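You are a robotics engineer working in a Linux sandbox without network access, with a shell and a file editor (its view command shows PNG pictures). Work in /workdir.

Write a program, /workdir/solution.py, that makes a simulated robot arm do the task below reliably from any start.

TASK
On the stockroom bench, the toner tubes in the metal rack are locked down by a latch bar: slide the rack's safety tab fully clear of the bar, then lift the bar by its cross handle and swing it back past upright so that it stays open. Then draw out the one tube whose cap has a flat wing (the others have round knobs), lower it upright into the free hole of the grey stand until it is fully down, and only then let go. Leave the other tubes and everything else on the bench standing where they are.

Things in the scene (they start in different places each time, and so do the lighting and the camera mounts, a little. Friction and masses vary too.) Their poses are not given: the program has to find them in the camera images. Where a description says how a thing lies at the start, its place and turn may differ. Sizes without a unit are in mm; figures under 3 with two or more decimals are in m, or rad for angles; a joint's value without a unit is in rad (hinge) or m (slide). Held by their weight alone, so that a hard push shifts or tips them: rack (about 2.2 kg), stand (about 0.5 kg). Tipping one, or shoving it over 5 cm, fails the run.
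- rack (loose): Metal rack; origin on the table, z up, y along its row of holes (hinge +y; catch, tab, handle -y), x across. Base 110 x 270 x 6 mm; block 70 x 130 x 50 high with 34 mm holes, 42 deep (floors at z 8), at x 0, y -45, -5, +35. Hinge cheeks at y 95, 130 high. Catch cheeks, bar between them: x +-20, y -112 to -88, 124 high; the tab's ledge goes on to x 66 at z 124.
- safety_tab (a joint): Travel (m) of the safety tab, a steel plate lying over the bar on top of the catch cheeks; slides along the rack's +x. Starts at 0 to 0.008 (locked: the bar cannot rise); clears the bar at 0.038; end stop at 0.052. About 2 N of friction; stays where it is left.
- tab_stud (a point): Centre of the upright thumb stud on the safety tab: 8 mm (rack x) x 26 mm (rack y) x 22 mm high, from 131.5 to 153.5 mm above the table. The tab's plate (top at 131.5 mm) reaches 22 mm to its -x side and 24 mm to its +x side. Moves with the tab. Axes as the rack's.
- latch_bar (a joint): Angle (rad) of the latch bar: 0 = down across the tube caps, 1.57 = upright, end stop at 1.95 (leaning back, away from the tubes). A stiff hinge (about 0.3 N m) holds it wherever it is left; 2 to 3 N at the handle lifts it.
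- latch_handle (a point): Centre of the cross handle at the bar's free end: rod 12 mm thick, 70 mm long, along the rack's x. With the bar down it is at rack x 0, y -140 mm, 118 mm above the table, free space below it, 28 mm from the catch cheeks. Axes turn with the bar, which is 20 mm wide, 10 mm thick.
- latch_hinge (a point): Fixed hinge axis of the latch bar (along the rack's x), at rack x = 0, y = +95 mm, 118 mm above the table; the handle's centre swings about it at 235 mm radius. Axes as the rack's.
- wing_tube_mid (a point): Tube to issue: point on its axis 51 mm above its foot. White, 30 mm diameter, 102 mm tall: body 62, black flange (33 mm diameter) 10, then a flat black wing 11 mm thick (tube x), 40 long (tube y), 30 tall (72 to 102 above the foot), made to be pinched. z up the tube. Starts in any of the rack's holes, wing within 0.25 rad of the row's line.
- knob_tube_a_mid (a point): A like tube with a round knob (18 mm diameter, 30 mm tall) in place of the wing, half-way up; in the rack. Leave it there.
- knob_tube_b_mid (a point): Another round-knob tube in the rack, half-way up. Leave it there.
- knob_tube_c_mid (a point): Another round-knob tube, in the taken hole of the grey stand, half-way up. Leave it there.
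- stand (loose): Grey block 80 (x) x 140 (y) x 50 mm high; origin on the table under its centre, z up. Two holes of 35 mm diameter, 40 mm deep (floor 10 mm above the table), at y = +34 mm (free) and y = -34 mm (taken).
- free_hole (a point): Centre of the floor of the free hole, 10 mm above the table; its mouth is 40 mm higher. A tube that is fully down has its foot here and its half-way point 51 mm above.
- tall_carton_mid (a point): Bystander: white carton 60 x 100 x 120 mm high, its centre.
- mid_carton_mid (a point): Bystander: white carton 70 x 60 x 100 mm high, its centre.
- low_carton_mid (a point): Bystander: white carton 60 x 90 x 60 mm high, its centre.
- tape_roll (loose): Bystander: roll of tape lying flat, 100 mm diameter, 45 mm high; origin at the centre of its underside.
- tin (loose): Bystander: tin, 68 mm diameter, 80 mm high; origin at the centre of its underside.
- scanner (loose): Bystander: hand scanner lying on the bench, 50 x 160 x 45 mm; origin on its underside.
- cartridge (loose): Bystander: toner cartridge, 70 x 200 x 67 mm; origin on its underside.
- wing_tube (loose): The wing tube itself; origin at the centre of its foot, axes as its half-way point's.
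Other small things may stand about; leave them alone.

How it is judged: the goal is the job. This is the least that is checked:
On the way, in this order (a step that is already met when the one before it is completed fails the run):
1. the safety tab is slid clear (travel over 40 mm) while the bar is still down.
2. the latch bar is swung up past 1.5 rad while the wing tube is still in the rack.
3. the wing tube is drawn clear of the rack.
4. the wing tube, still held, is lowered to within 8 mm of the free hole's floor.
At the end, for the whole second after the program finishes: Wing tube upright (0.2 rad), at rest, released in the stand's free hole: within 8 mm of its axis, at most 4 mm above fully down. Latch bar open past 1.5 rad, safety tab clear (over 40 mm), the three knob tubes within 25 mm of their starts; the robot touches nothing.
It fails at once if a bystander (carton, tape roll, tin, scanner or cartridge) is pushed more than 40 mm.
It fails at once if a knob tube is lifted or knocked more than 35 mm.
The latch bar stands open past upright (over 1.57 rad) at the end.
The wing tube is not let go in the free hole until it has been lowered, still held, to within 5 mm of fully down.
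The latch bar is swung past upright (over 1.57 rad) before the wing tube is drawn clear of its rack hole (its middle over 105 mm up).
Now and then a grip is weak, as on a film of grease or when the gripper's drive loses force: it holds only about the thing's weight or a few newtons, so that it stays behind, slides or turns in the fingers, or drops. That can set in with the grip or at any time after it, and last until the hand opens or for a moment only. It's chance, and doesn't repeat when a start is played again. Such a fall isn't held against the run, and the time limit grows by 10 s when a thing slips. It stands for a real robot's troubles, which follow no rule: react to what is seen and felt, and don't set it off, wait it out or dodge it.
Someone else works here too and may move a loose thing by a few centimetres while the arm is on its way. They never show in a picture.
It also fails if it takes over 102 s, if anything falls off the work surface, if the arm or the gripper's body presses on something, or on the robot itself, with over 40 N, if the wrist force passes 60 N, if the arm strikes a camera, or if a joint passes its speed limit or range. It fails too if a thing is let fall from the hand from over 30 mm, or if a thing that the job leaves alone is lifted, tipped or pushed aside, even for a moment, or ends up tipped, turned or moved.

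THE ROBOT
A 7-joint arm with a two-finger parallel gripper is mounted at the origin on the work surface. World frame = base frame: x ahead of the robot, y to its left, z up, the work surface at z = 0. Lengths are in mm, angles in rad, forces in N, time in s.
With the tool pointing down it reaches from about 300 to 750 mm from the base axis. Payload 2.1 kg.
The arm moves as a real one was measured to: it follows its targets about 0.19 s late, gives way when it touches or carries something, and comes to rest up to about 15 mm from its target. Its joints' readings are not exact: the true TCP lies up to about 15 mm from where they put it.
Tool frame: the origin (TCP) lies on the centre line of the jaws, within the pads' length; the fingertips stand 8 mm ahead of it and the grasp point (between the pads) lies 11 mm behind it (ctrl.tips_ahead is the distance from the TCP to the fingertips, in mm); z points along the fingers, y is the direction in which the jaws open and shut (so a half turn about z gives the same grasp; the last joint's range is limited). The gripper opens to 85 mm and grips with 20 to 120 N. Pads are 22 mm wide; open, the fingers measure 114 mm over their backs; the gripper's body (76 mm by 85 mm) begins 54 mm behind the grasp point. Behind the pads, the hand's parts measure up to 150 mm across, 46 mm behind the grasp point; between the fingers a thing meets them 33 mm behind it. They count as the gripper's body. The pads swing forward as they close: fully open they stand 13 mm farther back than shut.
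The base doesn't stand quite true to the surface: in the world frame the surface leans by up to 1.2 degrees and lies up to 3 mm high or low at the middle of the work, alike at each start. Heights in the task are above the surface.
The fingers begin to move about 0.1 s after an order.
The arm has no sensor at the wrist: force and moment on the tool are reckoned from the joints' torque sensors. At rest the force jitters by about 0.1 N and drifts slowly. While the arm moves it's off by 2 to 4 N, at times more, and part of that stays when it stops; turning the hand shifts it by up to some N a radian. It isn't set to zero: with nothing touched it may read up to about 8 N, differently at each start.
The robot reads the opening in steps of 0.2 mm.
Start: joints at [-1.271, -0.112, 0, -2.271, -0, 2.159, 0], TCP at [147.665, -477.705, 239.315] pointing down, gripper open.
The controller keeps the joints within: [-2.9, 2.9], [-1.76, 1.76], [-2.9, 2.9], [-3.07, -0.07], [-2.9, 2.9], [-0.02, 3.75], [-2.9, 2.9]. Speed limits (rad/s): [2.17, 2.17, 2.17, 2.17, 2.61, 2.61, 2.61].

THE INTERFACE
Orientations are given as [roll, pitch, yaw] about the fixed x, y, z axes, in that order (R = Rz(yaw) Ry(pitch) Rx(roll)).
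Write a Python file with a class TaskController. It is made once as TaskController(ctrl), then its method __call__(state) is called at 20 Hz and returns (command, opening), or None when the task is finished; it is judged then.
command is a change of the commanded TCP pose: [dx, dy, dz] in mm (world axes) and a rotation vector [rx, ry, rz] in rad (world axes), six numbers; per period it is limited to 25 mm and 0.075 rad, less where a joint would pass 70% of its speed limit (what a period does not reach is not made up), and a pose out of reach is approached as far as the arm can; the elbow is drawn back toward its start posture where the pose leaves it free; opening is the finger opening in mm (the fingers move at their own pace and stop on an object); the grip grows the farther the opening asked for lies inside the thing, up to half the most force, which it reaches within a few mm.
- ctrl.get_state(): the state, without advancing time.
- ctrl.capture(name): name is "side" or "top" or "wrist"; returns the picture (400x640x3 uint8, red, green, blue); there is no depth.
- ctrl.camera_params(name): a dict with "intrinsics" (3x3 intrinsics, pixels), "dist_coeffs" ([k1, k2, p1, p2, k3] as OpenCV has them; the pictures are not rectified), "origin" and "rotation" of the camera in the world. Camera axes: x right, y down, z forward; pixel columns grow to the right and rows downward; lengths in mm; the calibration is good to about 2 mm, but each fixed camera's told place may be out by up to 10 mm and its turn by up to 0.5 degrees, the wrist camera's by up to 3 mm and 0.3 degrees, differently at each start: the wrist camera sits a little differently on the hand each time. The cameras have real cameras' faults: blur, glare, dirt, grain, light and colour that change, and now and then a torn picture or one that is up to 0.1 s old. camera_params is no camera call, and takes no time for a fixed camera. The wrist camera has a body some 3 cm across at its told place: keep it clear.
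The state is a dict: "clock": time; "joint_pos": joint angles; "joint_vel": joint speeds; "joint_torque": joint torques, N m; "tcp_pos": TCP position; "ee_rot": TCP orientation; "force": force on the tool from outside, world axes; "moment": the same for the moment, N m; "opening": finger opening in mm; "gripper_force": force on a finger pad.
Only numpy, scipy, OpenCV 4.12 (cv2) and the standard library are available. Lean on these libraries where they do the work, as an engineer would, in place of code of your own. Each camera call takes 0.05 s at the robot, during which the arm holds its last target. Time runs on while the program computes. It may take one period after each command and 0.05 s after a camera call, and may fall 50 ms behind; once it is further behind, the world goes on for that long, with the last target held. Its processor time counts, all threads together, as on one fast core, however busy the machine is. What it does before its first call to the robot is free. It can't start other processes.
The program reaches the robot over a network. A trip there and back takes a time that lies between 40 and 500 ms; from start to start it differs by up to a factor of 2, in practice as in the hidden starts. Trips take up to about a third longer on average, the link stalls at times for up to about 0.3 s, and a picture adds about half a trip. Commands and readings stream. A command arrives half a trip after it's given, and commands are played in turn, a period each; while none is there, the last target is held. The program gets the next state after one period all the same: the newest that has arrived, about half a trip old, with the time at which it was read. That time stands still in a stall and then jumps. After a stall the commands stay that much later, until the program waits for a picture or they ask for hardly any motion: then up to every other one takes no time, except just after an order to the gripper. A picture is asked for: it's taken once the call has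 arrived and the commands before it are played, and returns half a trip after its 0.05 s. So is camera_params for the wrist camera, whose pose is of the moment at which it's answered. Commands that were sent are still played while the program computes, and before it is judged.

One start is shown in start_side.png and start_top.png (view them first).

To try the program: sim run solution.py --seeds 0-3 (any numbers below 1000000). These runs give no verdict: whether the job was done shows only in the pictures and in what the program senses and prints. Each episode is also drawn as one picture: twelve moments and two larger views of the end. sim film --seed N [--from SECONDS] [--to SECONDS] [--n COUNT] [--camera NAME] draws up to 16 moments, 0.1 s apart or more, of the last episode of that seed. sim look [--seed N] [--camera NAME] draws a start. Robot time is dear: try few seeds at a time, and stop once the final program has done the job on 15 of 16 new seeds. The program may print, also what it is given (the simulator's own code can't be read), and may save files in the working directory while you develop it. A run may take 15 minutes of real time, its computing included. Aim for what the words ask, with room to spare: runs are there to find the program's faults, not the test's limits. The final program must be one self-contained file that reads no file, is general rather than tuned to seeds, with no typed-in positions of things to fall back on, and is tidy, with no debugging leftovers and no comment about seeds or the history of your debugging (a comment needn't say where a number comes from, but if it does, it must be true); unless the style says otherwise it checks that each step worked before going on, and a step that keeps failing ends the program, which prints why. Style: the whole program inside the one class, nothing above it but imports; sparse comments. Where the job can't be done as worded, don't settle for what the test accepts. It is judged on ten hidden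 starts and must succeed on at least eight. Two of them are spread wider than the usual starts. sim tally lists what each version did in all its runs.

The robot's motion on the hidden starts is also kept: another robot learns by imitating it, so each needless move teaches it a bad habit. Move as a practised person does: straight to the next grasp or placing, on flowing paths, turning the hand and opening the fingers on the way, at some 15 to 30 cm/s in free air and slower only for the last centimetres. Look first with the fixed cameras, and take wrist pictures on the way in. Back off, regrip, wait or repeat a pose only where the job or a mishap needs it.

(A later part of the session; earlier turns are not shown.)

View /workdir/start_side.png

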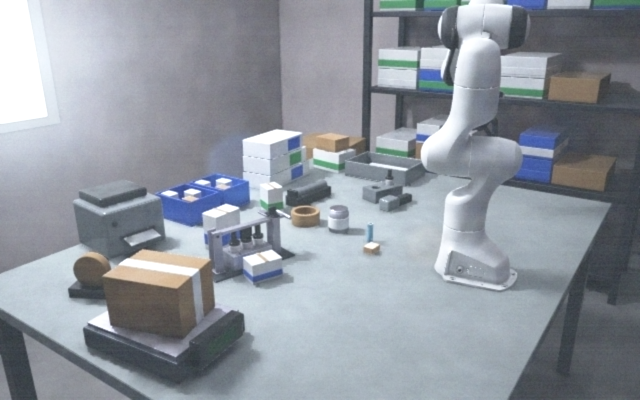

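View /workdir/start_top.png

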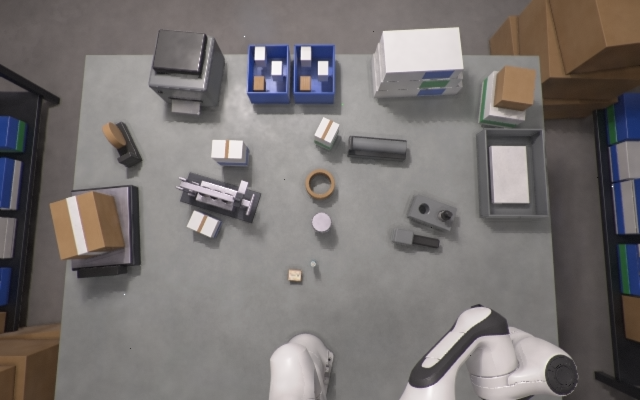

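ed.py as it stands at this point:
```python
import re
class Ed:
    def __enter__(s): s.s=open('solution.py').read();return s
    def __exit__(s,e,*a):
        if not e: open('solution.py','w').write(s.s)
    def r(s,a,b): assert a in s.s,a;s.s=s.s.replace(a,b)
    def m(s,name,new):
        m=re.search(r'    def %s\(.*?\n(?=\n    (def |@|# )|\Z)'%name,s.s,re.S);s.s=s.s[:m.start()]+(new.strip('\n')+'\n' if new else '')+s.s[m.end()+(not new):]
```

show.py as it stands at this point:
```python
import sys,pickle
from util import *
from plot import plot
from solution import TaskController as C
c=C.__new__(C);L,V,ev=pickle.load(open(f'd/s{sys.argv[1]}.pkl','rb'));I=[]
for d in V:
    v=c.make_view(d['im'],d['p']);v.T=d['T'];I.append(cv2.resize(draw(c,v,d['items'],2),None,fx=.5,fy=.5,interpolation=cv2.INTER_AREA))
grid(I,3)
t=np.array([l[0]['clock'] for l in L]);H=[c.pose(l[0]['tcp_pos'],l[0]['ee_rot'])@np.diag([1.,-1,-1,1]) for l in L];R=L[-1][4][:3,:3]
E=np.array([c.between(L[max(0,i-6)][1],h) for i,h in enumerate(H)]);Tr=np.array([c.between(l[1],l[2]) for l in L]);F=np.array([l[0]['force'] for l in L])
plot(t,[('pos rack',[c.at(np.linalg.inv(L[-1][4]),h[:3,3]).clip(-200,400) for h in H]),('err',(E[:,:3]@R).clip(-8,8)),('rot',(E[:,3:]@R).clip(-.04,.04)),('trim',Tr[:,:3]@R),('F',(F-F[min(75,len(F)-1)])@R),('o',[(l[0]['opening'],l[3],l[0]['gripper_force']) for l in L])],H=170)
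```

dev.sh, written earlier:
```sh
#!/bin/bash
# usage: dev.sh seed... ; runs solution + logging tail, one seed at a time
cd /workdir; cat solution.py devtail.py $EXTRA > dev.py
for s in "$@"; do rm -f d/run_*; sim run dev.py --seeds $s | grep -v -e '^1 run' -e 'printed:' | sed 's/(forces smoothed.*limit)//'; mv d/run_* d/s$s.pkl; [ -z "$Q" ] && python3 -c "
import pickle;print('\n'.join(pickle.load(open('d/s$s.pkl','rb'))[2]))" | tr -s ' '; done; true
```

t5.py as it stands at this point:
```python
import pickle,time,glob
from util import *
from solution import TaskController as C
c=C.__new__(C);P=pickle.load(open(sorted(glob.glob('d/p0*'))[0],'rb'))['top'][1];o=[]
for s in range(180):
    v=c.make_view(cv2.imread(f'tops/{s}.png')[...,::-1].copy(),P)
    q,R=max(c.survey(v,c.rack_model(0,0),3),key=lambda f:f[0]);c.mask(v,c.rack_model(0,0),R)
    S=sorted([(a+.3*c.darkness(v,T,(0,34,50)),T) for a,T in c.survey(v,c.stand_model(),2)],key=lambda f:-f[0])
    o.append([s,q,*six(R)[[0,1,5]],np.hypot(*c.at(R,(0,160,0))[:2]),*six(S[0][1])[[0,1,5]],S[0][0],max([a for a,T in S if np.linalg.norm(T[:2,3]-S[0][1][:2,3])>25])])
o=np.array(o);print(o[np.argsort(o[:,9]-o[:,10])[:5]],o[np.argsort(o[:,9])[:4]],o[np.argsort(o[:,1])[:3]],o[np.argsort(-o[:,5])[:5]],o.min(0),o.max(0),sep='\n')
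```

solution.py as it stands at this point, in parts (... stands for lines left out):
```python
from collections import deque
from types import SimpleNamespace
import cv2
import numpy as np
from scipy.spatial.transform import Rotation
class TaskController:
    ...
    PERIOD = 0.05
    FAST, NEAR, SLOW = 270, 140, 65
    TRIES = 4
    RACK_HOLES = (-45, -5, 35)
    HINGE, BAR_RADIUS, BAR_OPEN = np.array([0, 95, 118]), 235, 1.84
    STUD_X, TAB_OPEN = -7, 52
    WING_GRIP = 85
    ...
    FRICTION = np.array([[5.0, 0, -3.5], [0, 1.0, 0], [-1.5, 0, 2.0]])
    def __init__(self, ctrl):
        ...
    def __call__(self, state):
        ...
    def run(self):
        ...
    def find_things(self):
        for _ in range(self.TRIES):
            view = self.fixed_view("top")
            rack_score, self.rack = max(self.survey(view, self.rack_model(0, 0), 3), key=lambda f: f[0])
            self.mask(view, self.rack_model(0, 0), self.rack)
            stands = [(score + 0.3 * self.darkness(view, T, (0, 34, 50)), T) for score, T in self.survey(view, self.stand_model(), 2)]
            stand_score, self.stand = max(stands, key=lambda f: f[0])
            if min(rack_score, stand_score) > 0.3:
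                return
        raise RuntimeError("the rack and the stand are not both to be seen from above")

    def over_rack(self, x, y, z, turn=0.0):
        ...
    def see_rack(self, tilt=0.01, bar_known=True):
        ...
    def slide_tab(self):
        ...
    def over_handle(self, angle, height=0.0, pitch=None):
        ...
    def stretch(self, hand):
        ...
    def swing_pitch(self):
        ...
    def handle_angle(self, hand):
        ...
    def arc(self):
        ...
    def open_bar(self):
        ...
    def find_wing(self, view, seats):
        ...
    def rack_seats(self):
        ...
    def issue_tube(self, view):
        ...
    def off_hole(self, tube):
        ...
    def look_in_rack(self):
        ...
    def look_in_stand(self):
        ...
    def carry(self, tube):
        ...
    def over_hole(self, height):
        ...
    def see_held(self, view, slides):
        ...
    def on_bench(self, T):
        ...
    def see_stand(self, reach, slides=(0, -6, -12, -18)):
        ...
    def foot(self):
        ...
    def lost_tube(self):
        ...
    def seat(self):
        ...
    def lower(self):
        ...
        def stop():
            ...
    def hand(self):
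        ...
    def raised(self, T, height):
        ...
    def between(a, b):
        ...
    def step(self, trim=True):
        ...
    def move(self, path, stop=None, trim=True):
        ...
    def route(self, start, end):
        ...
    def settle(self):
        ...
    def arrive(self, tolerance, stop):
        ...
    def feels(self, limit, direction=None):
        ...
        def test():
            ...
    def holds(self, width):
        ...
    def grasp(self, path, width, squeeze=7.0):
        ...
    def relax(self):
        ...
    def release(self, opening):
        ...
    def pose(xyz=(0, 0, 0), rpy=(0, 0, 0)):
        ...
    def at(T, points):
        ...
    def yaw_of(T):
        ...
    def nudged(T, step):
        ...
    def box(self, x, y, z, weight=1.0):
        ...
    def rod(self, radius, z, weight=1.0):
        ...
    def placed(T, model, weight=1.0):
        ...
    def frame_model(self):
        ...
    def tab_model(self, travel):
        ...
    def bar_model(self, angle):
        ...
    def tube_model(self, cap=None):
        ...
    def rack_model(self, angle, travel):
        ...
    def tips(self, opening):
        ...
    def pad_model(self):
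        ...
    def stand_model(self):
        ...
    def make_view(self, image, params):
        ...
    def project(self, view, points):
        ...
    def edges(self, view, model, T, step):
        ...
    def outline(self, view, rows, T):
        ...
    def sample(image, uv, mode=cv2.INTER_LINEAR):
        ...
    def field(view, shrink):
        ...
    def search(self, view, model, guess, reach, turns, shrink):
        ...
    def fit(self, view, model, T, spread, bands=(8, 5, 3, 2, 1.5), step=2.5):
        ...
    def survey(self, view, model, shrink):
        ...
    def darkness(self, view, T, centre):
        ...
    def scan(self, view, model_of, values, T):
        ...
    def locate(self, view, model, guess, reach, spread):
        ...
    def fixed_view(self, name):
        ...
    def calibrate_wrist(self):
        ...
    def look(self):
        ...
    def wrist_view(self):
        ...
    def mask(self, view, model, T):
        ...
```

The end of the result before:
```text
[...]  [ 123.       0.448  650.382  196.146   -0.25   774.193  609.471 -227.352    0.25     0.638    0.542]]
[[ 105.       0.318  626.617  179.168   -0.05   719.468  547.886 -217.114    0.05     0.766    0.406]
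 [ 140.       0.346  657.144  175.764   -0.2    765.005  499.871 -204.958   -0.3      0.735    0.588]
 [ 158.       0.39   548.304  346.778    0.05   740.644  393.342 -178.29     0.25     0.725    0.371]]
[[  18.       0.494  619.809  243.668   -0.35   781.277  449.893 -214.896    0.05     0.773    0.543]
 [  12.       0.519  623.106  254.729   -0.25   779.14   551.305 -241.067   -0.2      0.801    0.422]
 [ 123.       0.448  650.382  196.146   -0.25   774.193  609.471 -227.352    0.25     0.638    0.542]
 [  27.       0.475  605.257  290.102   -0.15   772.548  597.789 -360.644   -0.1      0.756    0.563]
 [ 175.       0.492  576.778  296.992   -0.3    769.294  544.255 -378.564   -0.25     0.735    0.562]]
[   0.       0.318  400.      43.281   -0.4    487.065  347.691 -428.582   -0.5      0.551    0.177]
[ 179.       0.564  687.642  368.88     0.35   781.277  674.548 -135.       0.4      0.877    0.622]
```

```bash
cd /workdir; sed -i 's/a+.3\*c.darkness(v,T,(0,34,50))/a+.25*c.darkness(v,T,(0,34,50))+.25*c.darkness(v,T,(0,-34,85))/' t5.py; OMP_NUM_THREADS=1 python3 t5.py > t5.out &
python3 - <<'E'
from ed import Ed
with Ed() as e:
    e.r('''            stands = [(score + 0.3 * self.darkness(view, T, (0, 34, 50)), T) for score, T in self.survey(view, self.stand_model(), 2)]
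''','''            stands = [(score + 0.25 * (self.darkness(view, T, (0, 34, 50)) + self.darkness(view, T, (0, -34, 85))), T)
                      for score, T in self.survey(view, self.stand_model(), 2)]
''')
    e.r("min(rack_score, stand_score) > 0.3","rack_score > 0.25 and stand_score > 0.45")
E
cat > x3.py <<'E'
_B2=TaskController
class TaskController(_B2):
    done=set();n=0
    def __call__(s,st):
        r=super().__call__(st)
        if r is None: return r
        k=None
        if s.holds(70) and s.handle_angle(s.hand())>.9:k='bar'
        if s.held is not None and s.holds(11):
            if s.foot()[0]>200 and s.foot()[1]>18:k='lift'
            if s.foot()[0]<5 and s.foot()[1]<38:k='hole'
        if k and k not in s.done: s.done.add(k);s.n=10;s.w=st['opening']+3;s.say('INJECT',k)
        if s.n: s.n-=1;return r[0],max(s.w,r[1])
        return r
E
./dev.sh 18 123 | grep -v -e drawn -e 'fit '; EXTRA=x3.py ./dev.sh 105; wait; cat t5.out; python3 show.py 105
```

View /workdir/m.png

```text
seed 18: ran (29.19 s, 1.18 s of it while the program computed)
  peaks : {'wrist_N': 8.64, 'joint_speed': 0.37}
    Done: the latch is open and the wing tube stands in the free hole.
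4.88 locate [601.714 247.928 4.317 -0.002 -0.039 -0.296] d [ 8.988 -5.739 4.317] q 0.42 cpu 0.15
4.88 scan [3. 0.402]
6.53 grasp 8 True 6.4 63N [-0.485 -0.327 -0.565 0.013 -0.001 0.003]
7.78 release 6.4 [ 41.21 -100.602 144.539 -0.011 -0.001 1.569]
9.30 locate [601.418 248.19 4.36 -0.001 -0.038 -0.295] d [-0.296 0.262 0.042] q 0.39 cpu 0.19
9.30 scan [53. 0.489]
9.30 pitch 0.25 667.0124978987088
11.19 grasp 70 True 69.5 18N [-0.447 0.662 0.361 0.002 0.016 -0.005]
14.39 release 69.5 [ 2.537 166.072 334.743 -0.008 -0.274 1.585]
16.79 locate [603.106 249.381 5.82 -0.008 -0.037 -0.288] d [1.688 1.191 1.46 ] q 0.41 cpu 0.25
16.79 wing [-0.559 -1.029 -0. ] [ 0.276 0.525 -0.142 0.228 -0.125 0.29 ]
18.96 grasp 11 True 9.8 61N [-0.283 1.298 2.308 0.01 0.002 -0.015]
22.20 held [ 2.84 0.006 -85. 0.022 0.001 -1.571] [0.414 0.36 0.315 0.263 0.227] cpu 0.09
22.20 locate [ 450.496 -225.712 7.325 -0.011 -0.016 0.095] d [ 7.245 -14.215 -0.002] q 0.37 cpu 0.07
23.68 held [ 2.849 0.082 -85. 0.022 0.001 -1.57 ] [0.494 0.351 0.367 0.33 0.288] cpu 0.08
23.68 locate [ 449.682 -224.321 7.317 -0.011 -0.016 0.101] d [-0.814 1.392 -0.008] q 0.35 cpu 0.08
26.11 move stopped [-2.792 0.114 6.312] 9.8 [ 0.223 33.794 10.832]
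26.26 seat True [ 0.301 33.759 10.822 -0.015 0.013 -0.392]
26.26 release 9.8 [ -22.26 -466.508 94.219 0.03 0.033 1.568]
27.85 wing [-0.082 -2.474 -0. ] [0.247 0.518]
seed 123: ran (30.32 s, 1.21 s of it while the program computed)
  peaks : {'wrist_N': 7.97, 'joint_speed': 0.33}
    Done: the latch is open and the wing tube stands in the free hole.
4.83 locate [654.461 176.86 6.308 -0.013 -0.04 -0.218] d [ 7.318 -16.225 6.308] q 0.47 cpu 0.16
4.83 scan [2. 0.357]
6.57 grasp 8 True 6.3 63N [-1.254 0.63 0.204 0.007 0.007 0.009]
7.87 release 6.3 [ 40.98 -101.662 145.276 -0.01 0.008 1.567]
9.48 locate [653.954 177.613 5.723 -0.011 -0.038 -0.219] d [-0.506 0.753 -0.585] q 0.42 cpu 0.15
9.48 scan [53. 0.48]
9.48 pitch 0.35000000000000003 663.0955665997578
11.44 grasp 70 True 69.5 18N [-0.06 1.473 0.45 0.005 0.017 -0.003]
14.59 release 69.5 [ 3.375 166.201 337.683 -0.018 -0.372 1.585]
16.99 locate [656.086 179.116 8.467 -0.016 -0.049 -0.214] d [2.132 1.503 2.743] q 0.47 cpu 0.26
16.99 wing [ 0.191 79.119 -0.12 ] [-0.182 0.286 -0.069 0.307 0.162 0.416]
19.19 grasp 11 True 9.8 63N [-0.461 -0.284 -0.127 0.016 -0.003 0.005]
22.60 held [ 4.117 0.331 -85. 0.014 0. -1.57 ] [0.171 0.335 0.305 0.273 0.232] cpu 0.10
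22.60 locate [ 619.788 -256.967 12.969 -0.017 -0.019 0.253] d [ 3.559 -18.679 -0.011] q 0.38 cpu 0.08
24.20 held [ 3.76 0.931 -85. 0.01 0.001 -1.571] [0.447 0.363 0.332 0.283 0.284] cpu 0.08
24.20 locate [ 617.264 -256.399 12.951 -0.017 -0.019 0.226] d [-2.524 0.567 -0.017] q 0.29 cpu 0.10
27.04 move stopped [-0.318 -0.157 4.964] 9.8 [ 0.902 35.279 6.254]
27.19 seat True [ 0.874 35.281 6.19 0.006 0.012 -0.57 ]
27.19 release 9.8 [ 43.926 -405.974 86.645 0.036 -0.002 1.441]
28.96 wing [ 0.77 -2.217 -0. ] [0.224 0.487]
seed 105: ran (31.62 s, 1.95 s of it while the program computed)
  peaks : {'wrist_N': 5.22, 'joint_speed': 0.32}
    Stopped: the wing tube is not to be seen in the rack or the stand
seed 105 drawn, picture: /workdir/pics/film_25_105.png
0.88 fit [-0.567 2.508 0.34 ] 0.43
4.79 locate [624.405 174.775 4.43 -0.022 -0.035 0.005] d [ 1.042 -20.09 4.43 ] q 0.45 cpu 0.16
4.79 scan [4. 0.416]
6.58 grasp 8 True 6.3 62N [-0.625 1.004 1.32 0.007 0.006 -0.008]
7.83 release 6.3 [ 40.943 -100.864 146.657 -0.009 0.009 1.566]
9.38 locate [623.172 175.448 5.132 -0.018 -0.035 0.008] d [-1.232 0.673 0.702] q 0.40 cpu 0.18
9.38 scan [53. 0.445]
9.38 pitch 0.0 663.163876486982
11.45 grasp 70 True 69.5 18N [ 0.263 0.173 0.374 0.008 0.016 -0.003]
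13.36 INJECT bar
13.85 move stopped [-3.838 2.676 1.445] 72.5 False
13.85 release 72.5 [ 3.2 32.648 333.991 -0.022 -0.008 1.583]
15.90 scan [1.206 0.448]
15.90 locate [629.653 171.903 8.841 -0.026 -0.037 0.012] d [ 6.481 -3.546 3.709] q 0.55 cpu 0.17
17.57 grasp 70 True 69.5 19N [ 0.861 -1.58 -1.959 0.008 0.014 -0.01 ]
19.12 release 69.5 [ -3.358 159.343 332.56 -0.008 -0.014 1.582]
21.57 locate [625.406 178.771 8.05 -0.018 -0.045 0.025] d [-4.247 6.868 -0.791] q 0.43 cpu 0.27
21.57 wing [ 0.847 -0.021 0.04 ] [ 0.245 0.445 -0.119 0.213 -0.13 0.254]
24.18 grasp 11 True 9.8 61N [0.652 1.045 1.02 0.005 0.019 0.001]
25.02 INJECT lift
25.51 move stopped [2.402 1.721 2.324] 12.8 [101.722 321.583 135.935]
25.51 release 12.8 [ 4.085 -44.423 220.441 -0.013 0.011 1.606]
27.33 locate [625.796 179.261 8.267 -0.021 -0.043 0.023] d [0.391 0.49 0.217] q 0.43 cpu 0.26
27.33 wing False [-0.099 0.192 -0.153 0.249 -0.125 0.262]
28.57 locate [625.299 180.232 7.309 -0.024 -0.043 0.025] d [-0.497 0.971 -0.958] q 0.42 cpu 0.23
28.57 wing False [-0.042 0.217 -0.136 0.246 -0.11 0.248]
29.96 locate [625.261 179.026 8.352 -0.02 -0.044 0.025] d [-0.038 -1.206 1.043] q 0.47 cpu 0.30
29.96 wing False [-0.059 0.216 -0.198 0.227 -0.116 0.252]
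[[ 123.       0.448  650.382  196.146   -0.25   774.193  609.471 -227.352    0.25     0.742    0.588]
 [  76.       0.448  670.764  158.817    0.15   720.362  347.691 -351.22     0.3      0.769    0.56 ]
 [ 150.       0.468  579.045  236.909   -0.15   720.881  533.436 -339.163    0.3      0.819    0.597]
 [  93.       0.462  580.196  265.041   -0.1    731.71   486.555 -218.17     0.3      0.866    0.622]
 [  78.       0.409  525.639  220.795    0.2    621.671  529.706 -306.851    0.3      0.878    0.63 ]]
[[  39.       0.464  541.64   172.406   -0.15   655.094  396.59  -302.439    0.25     0.67     0.307]
 [ 134.       0.467  650.382   97.64     0.2    668.883  453.402 -271.559    0.15     0.729    0.441]
 [ 120.       0.503  545.121  135.       0.1    605.435  416.61  -211.533    0.3      0.733    0.355]
 [ 123.       0.448  650.382  196.146   -0.25   774.193  609.471 -227.352    0.25     0.742    0.588]]
[[ 105.       0.318  626.617  179.168   -0.05   719.468  547.886 -217.114    0.05     0.861    0.479]
 [ 140.       0.346  657.144  175.764   -0.2    765.005  499.871 -204.958   -0.3      0.838    0.54 ]
 [ 158.       0.39   548.304  346.778    0.05   740.644  393.342 -178.29     0.25     0.831    0.348]]
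[[  18.       0.494  619.809  243.668   -0.35   781.277  449.893 -214.896    0.05     0.89     0.483]
 [  12.       0.519  623.106  254.729   -0.25   779.14   551.305 -241.067   -0.2      0.903    0.361]
 [ 123.       0.448  650.382  196.146   -0.25   774.193  609.471 -227.352    0.25     0.742    0.588]
 [  27.       0.475  605.257  290.102   -0.15   772.548  597.789 -360.644   -0.1      0.865    0.463]
 [ 175.       0.492  576.778  296.992   -0.3    769.294  544.255 -378.564   -0.25     0.849    0.541]]
[   0.       0.318  400.      43.281   -0.4    487.065  347.691 -428.582   -0.5      0.67     0.171]
[ 179.       0.564  687.642  368.88     0.35   781.277  674.548 -135.       0.4      0.996    0.63 ]
```

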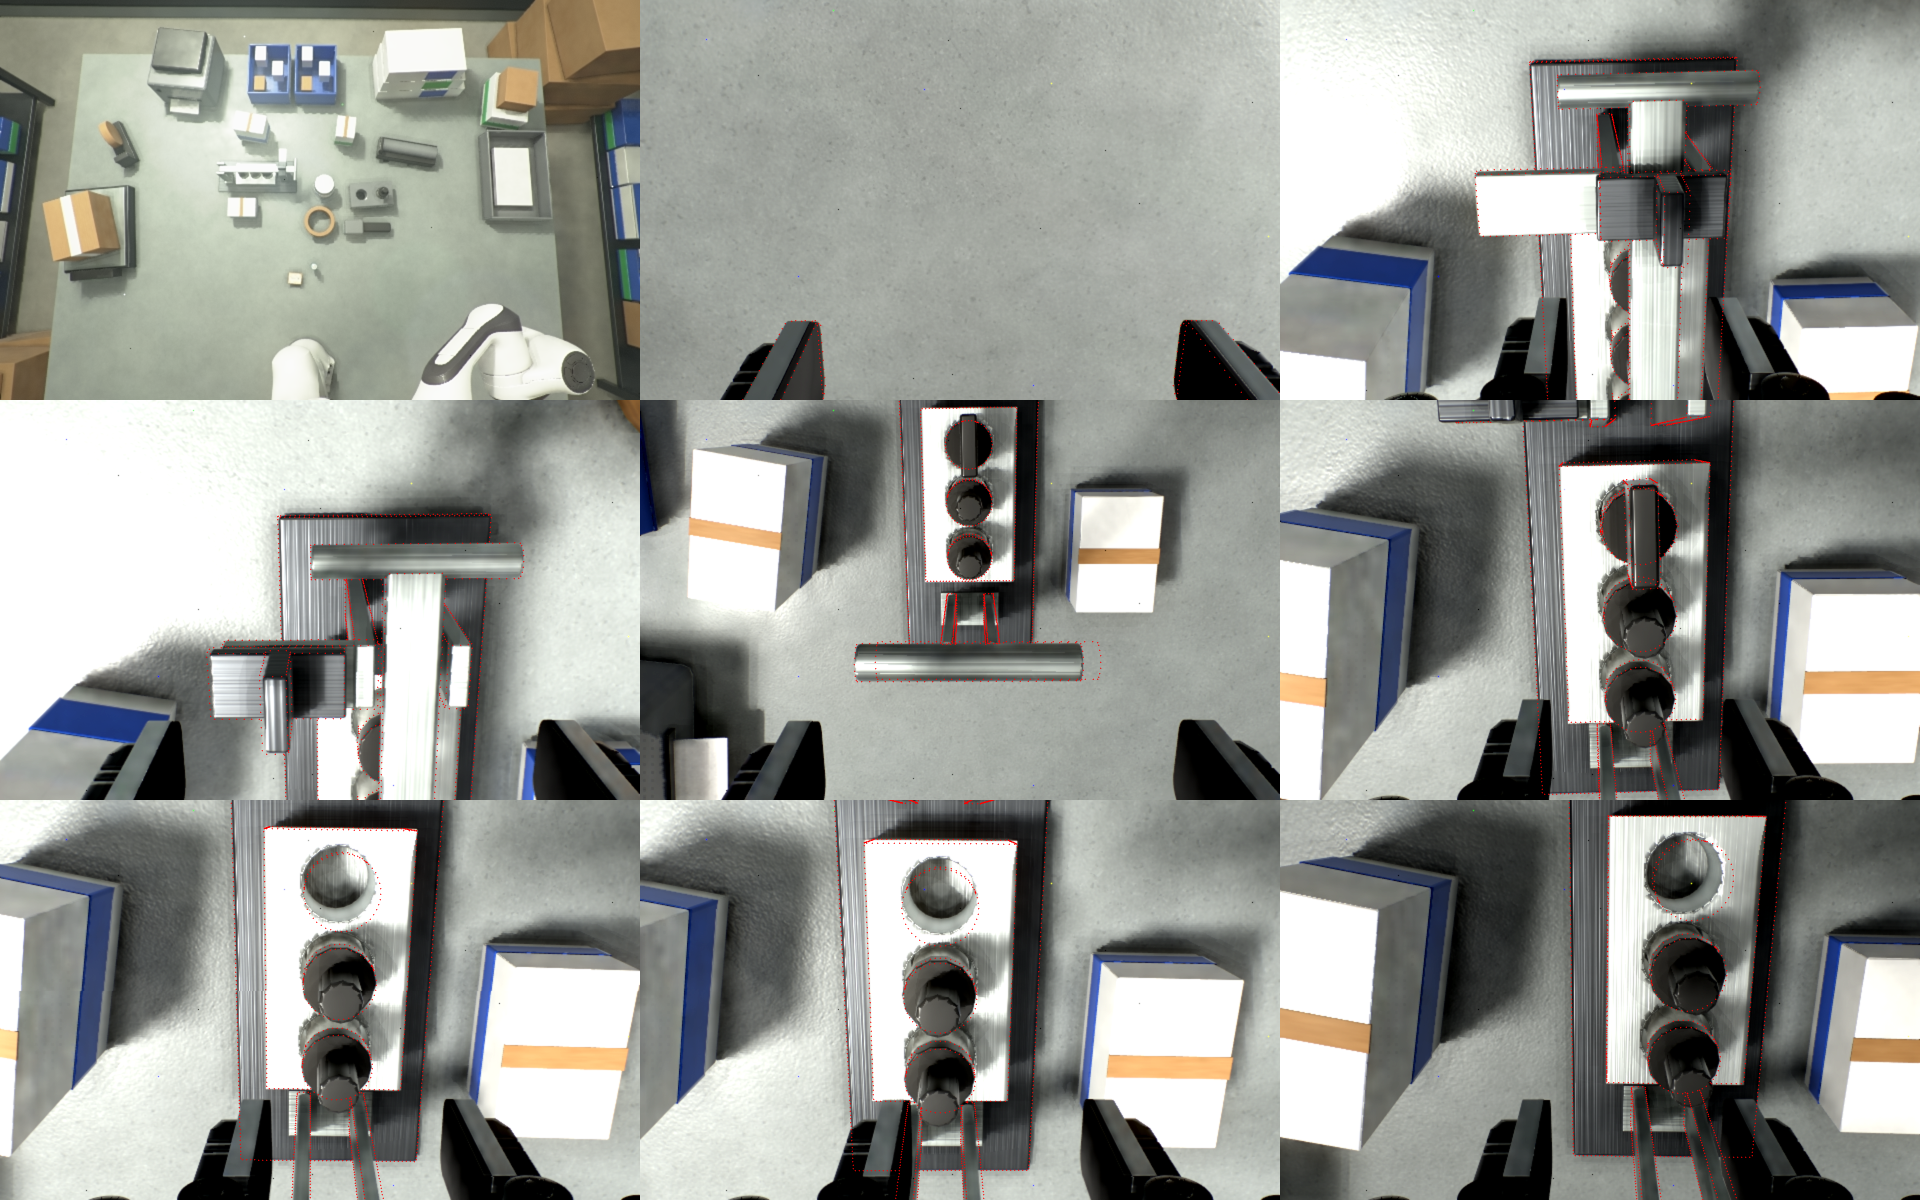

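```bash
cd /workdir; sed -i 's/-7, 52/-6, 51/' solution.py; cat > x3.py <<'E'
_B2=TaskController
class TaskController(_B2):
    done=set();n=0
    def find_things(s):
        super().find_things();s.rack=s.nudged(s.rack,(-25,30,0,0,0,.15));s.stand=s.nudged(s.stand,(-25,-35,0,0,0,-.15))
    def lower(s):
        if 'rim' not in s.done: s.done.add('rim');s.stand=s.nudged(s.stand,(7,0,0,0,0,0))
        else: s.done.add('second')
        yield from super().lower()
    def __call__(s,st):
        r=super().__call__(st)
        if r is None: return r
        k=None
        if s.held is not None and s.holds(11):
            if s.foot()[0]>200:k='lift'
            if 'second' in s.done and s.foot()[1]<44:k='hole'
        if k and k not in s.done: s.done.add(k);s.n=10;s.w=st['opening']+3;s.say('INJECT',k)
        if s.n: s.n-=1;return r[0],max(s.w,r[1])
        return r
E
EXTRA=x3.py ./dev.sh 39; python3 show.py 39; python3 - <<'E'
import pickle,glob,numpy as np
for f in sorted(glob.glob('d/s*.pkl')+glob.glob('[AB]/*')):
    L=pickle.load(open(f,'rb'))[0];g=np.array([l[0]['gripper_force'] for l in L if l[6] is not None and l[3]<10])
    if g[2:].min()<55: print(f,g[2:].min(),np.argmax(g[2:]<55)*.05)
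E
```

View /workdir/m.png

```text
seed 39: ran (65.02 s, 3.32 s of it while the program computed)
  peaks : {'wrist_N': 11.5, 'joint_speed': 0.33}
    Stopped: the wing tube will not go down the free hole
seed 39 drawn, picture: /workdir/pics/film_26_39.png
0.81 fit [-0.78 1.345 -0.423] 0.42
4.23 locate [551.794 150.021 3.753 -0.014 -0.037 -0.134] d [ 35.755 -32.122 3.753] q 0.43 cpu 0.17
4.23 scan [4. 0.464]
5.94 grasp 8 True 6.4 64N [ 0.317 -0.629 -0.767 0.013 -0.008 0.002]
7.19 release 6.4 [ 40.648 -99.766 144.407 -0.006 -0.011 1.562]
8.68 locate [550.863 150.215 3.108 -0.01 -0.036 -0.134] d [-0.931 0.194 -0.645] q 0.47 cpu 0.14
8.68 scan [52. 0.534]
8.68 pitch 0.0 611.4489893370137
10.58 grasp 70 True 69.5 18N [ 0.889 -0.541 -0.472 0.008 0.011 -0.005]
13.82 release 69.5 [ 3.987 161.702 334.906 -0.012 -0.023 1.582]
16.77 locate [552.857 151.932 5.173 -0.007 -0.043 -0.124] d [1.994 1.717 2.065] q 0.47 cpu 0.29
16.77 wing [ 0. 80. -0.16] [-0.256 0.261 -0.192 0.261 0.197 0.456]
19.02 grasp 11 True 10.0 62N [ 1.129 -0.171 0.733 0.007 0.009 0.015]
19.02 INJECT lift
19.83 move stopped [ 0.936 -1.644 -2.754] 4.6 [262.302 521.738 45.865]
19.83 release 4.6 [ 3.042 36.24 130.916 -0.008 0.007 1.424]
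21.65 locate [553.182 152.142 5.413 -0.01 -0.043 -0.126] d [0.325 0.21 0.24 ] q 0.48 cpu 0.28
21.65 wing [-1.696 78.864 -0.24 ] [-0.239 0.262 -0.173 0.263 0.157 0.425]
23.83 grasp 11 True 10.0 63N [ 1.794 -0.718 0.355 0.008 0.006 0.013]
27.93 held [ 3.184 0.058 -85. 0.033 0. -1.571] [0.356 0.365 0.345 0.337 0.291] cpu 0.10
27.93 locate [ 403.952 -340.18 4.748 -0.009 -0.019 0.241] d [25.487 27.868 0.05 ] q 0.40 cpu 0.10
29.54 held [ 2.813 0.192 -85. 0.028 0.001 -1.57 ] [0.486 0.426 0.376 0.343 0.287] cpu 0.08
29.54 locate [ 406.714 -336.002 4.792 -0.009 -0.019 0.249] d [2.762 4.177 0.044] q 0.31 cpu 0.08
31.82 move stopped [1.07 1.879 4.068] 10.0 [ 0.507 33.432 51.49 ]
33.22 held [ 3.375 0.387 -87.361 0.023 0.002 -1.57 ] [0.471 0.407 0.352 0.322 0.273] cpu 0.08
33.22 locate [ 406.433 -336.015 4.841 -0.009 -0.019 0.249] d [-7.281 -0.013 0.05 ] q 0.36 cpu 0.10
35.06 INJECT hole
35.35 move stopped [-0.846 1.203 0.305] 13.0 [ 0.181 33.641 24.971]
35.72 held [ 2.65 0.472 -87.361 0.01 0.002 -1.57 ] [0.29 0.162 0.183 0.168 0.163 0.141 0.127 0.085 0.076 0.157] cpu 0.18
37.37 held [ 3.697 0.769 -87.361 0.021 0.003 -1.57 ] [0.496 0.317 0.345 0.36 0.33 ] cpu 0.10
37.37 locate [ 406.663 -336.458 4.883 -0.01 -0.019 0.245] d [ 0.23 -0.442 0.042] q 0.37 cpu 0.11
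40.33 move stopped [-1.706 1.034 5.745] 9.5 [ 1.277 32.734 16.426]
40.69 held [ 2.903 0.61 -87.361 0.009 0.003 -1.57 ] [0.367 0.19 0.194 0.199 0.182 0.208 0.194 0.152 0.113 0.153] cpu 0.16
42.46 held [ 3.645 0.801 -87.361 0.021 0.004 -1.57 ] [0.499 0.419 0.384 0.373 0.325] cpu 0.08
42.46 locate [ 406.683 -336.601 4.927 -0.01 -0.02 0.244] d [ 0.02 -0.143 0.044] q 0.36 cpu 0.09
44.65 move stopped [-2.434 1.564 5.277] 9.5 [ 1.341 32.765 16.363]
45.02 held [ 2.884 0.676 -87.361 0.009 0.005 -1.57 ] [0.361 0.186 0.193 0.194 0.184 0.208 0.191 0.146 0.111 0.16 ] cpu 0.14
46.81 held [ 3.633 0.821 -87.361 0.021 0.006 -1.57 ] [0.509 0.417 0.385 0.377 0.328] cpu 0.09
46.81 locate [ 406.917 -336.817 4.972 -0.01 -0.02 0.242] d [ 0.234 -0.217 0.045] q 0.37 cpu 0.10
48.91 move stopped [-4.052 1.997 17.077] 9.5 [ 1.495 33.272 16.243]
49.27 held [ 2.837 0.682 -87.361 0.008 0.006 -1.57 ] [0.374 0.198 0.205 0.195 0.184 0.209 0.187 0.156 0.12 0.061] cpu 0.15
51.01 held [ 3.615 0.856 -87.361 0.02 0.007 -1.569] [0.519 0.42 0.378 0.376 0.32 ] cpu 0.10
51.01 locate [ 407.287 -337.215 5.018 -0.01 -0.02 0.237] d [ 0.371 -0.397 0.046] q 0.38 cpu 0.10
53.11 move stopped [-2.071 0.987 14.143] 9.5 [ 1.384 33.508 16.188]
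53.48 held [ 2.756 0.74 -87.361 0.007 0.008 -1.569] [0.382 0.192 0.205 0.198 0.182 0.211 0.183 0.151 0.116 0.06 ] cpu 0.14
55.21 held [ 3.635 0.893 -87.361 0.02 0.009 -1.569] [0.522 0.42 0.36 0.376 0.323] cpu 0.08
55.21 locate [ 408.033 -337.559 5.063 -0.011 -0.02 0.23 ] d [ 0.746 -0.344 0.046] q 0.38 cpu 0.09
57.49 move stopped [-1.178 2.552 5.62 ] 9.5 [ 1.388 32.707 16.204]
57.85 MISS [15.47 0.01]
57.85 held [ 2.798 0.832 -87.361 0.007 0.009 -1.569] [0.385 0.19 0.193 0.204 0.188 0.204 0.175 0.142 0.115 0.144] cpu 0.16
59.70 held [ 3.643 0.926 -87.361 0.02 0.01 -1.568] [0.522 0.418 0.352 0.368 0.324] cpu 0.10
59.70 locate [ 408.284 -337.773 5.109 -0.011 -0.02 0.226] d [ 0.251 -0.214 0.046] q 0.39 cpu 0.09
61.90 move stopped [-0.792 -0.559 4.74 ] 9.5 [ 1.393 32.736 16.19 ]
62.27 held [ 2.732 0.871 -87.361 0.007 0.011 -1.568] [0.393 0.203 0.208 0.215 0.192 0.204 0.19 0.142 0.111 0.151] cpu 0.17
A/s5.pkl 23.280400335788727 0.55
d/s105.pkl 0.0 1.2000000000000002
d/s39.pkl 0.0 0.15000000000000002
d/s5.pkl 23.280400335788727 0.55
```

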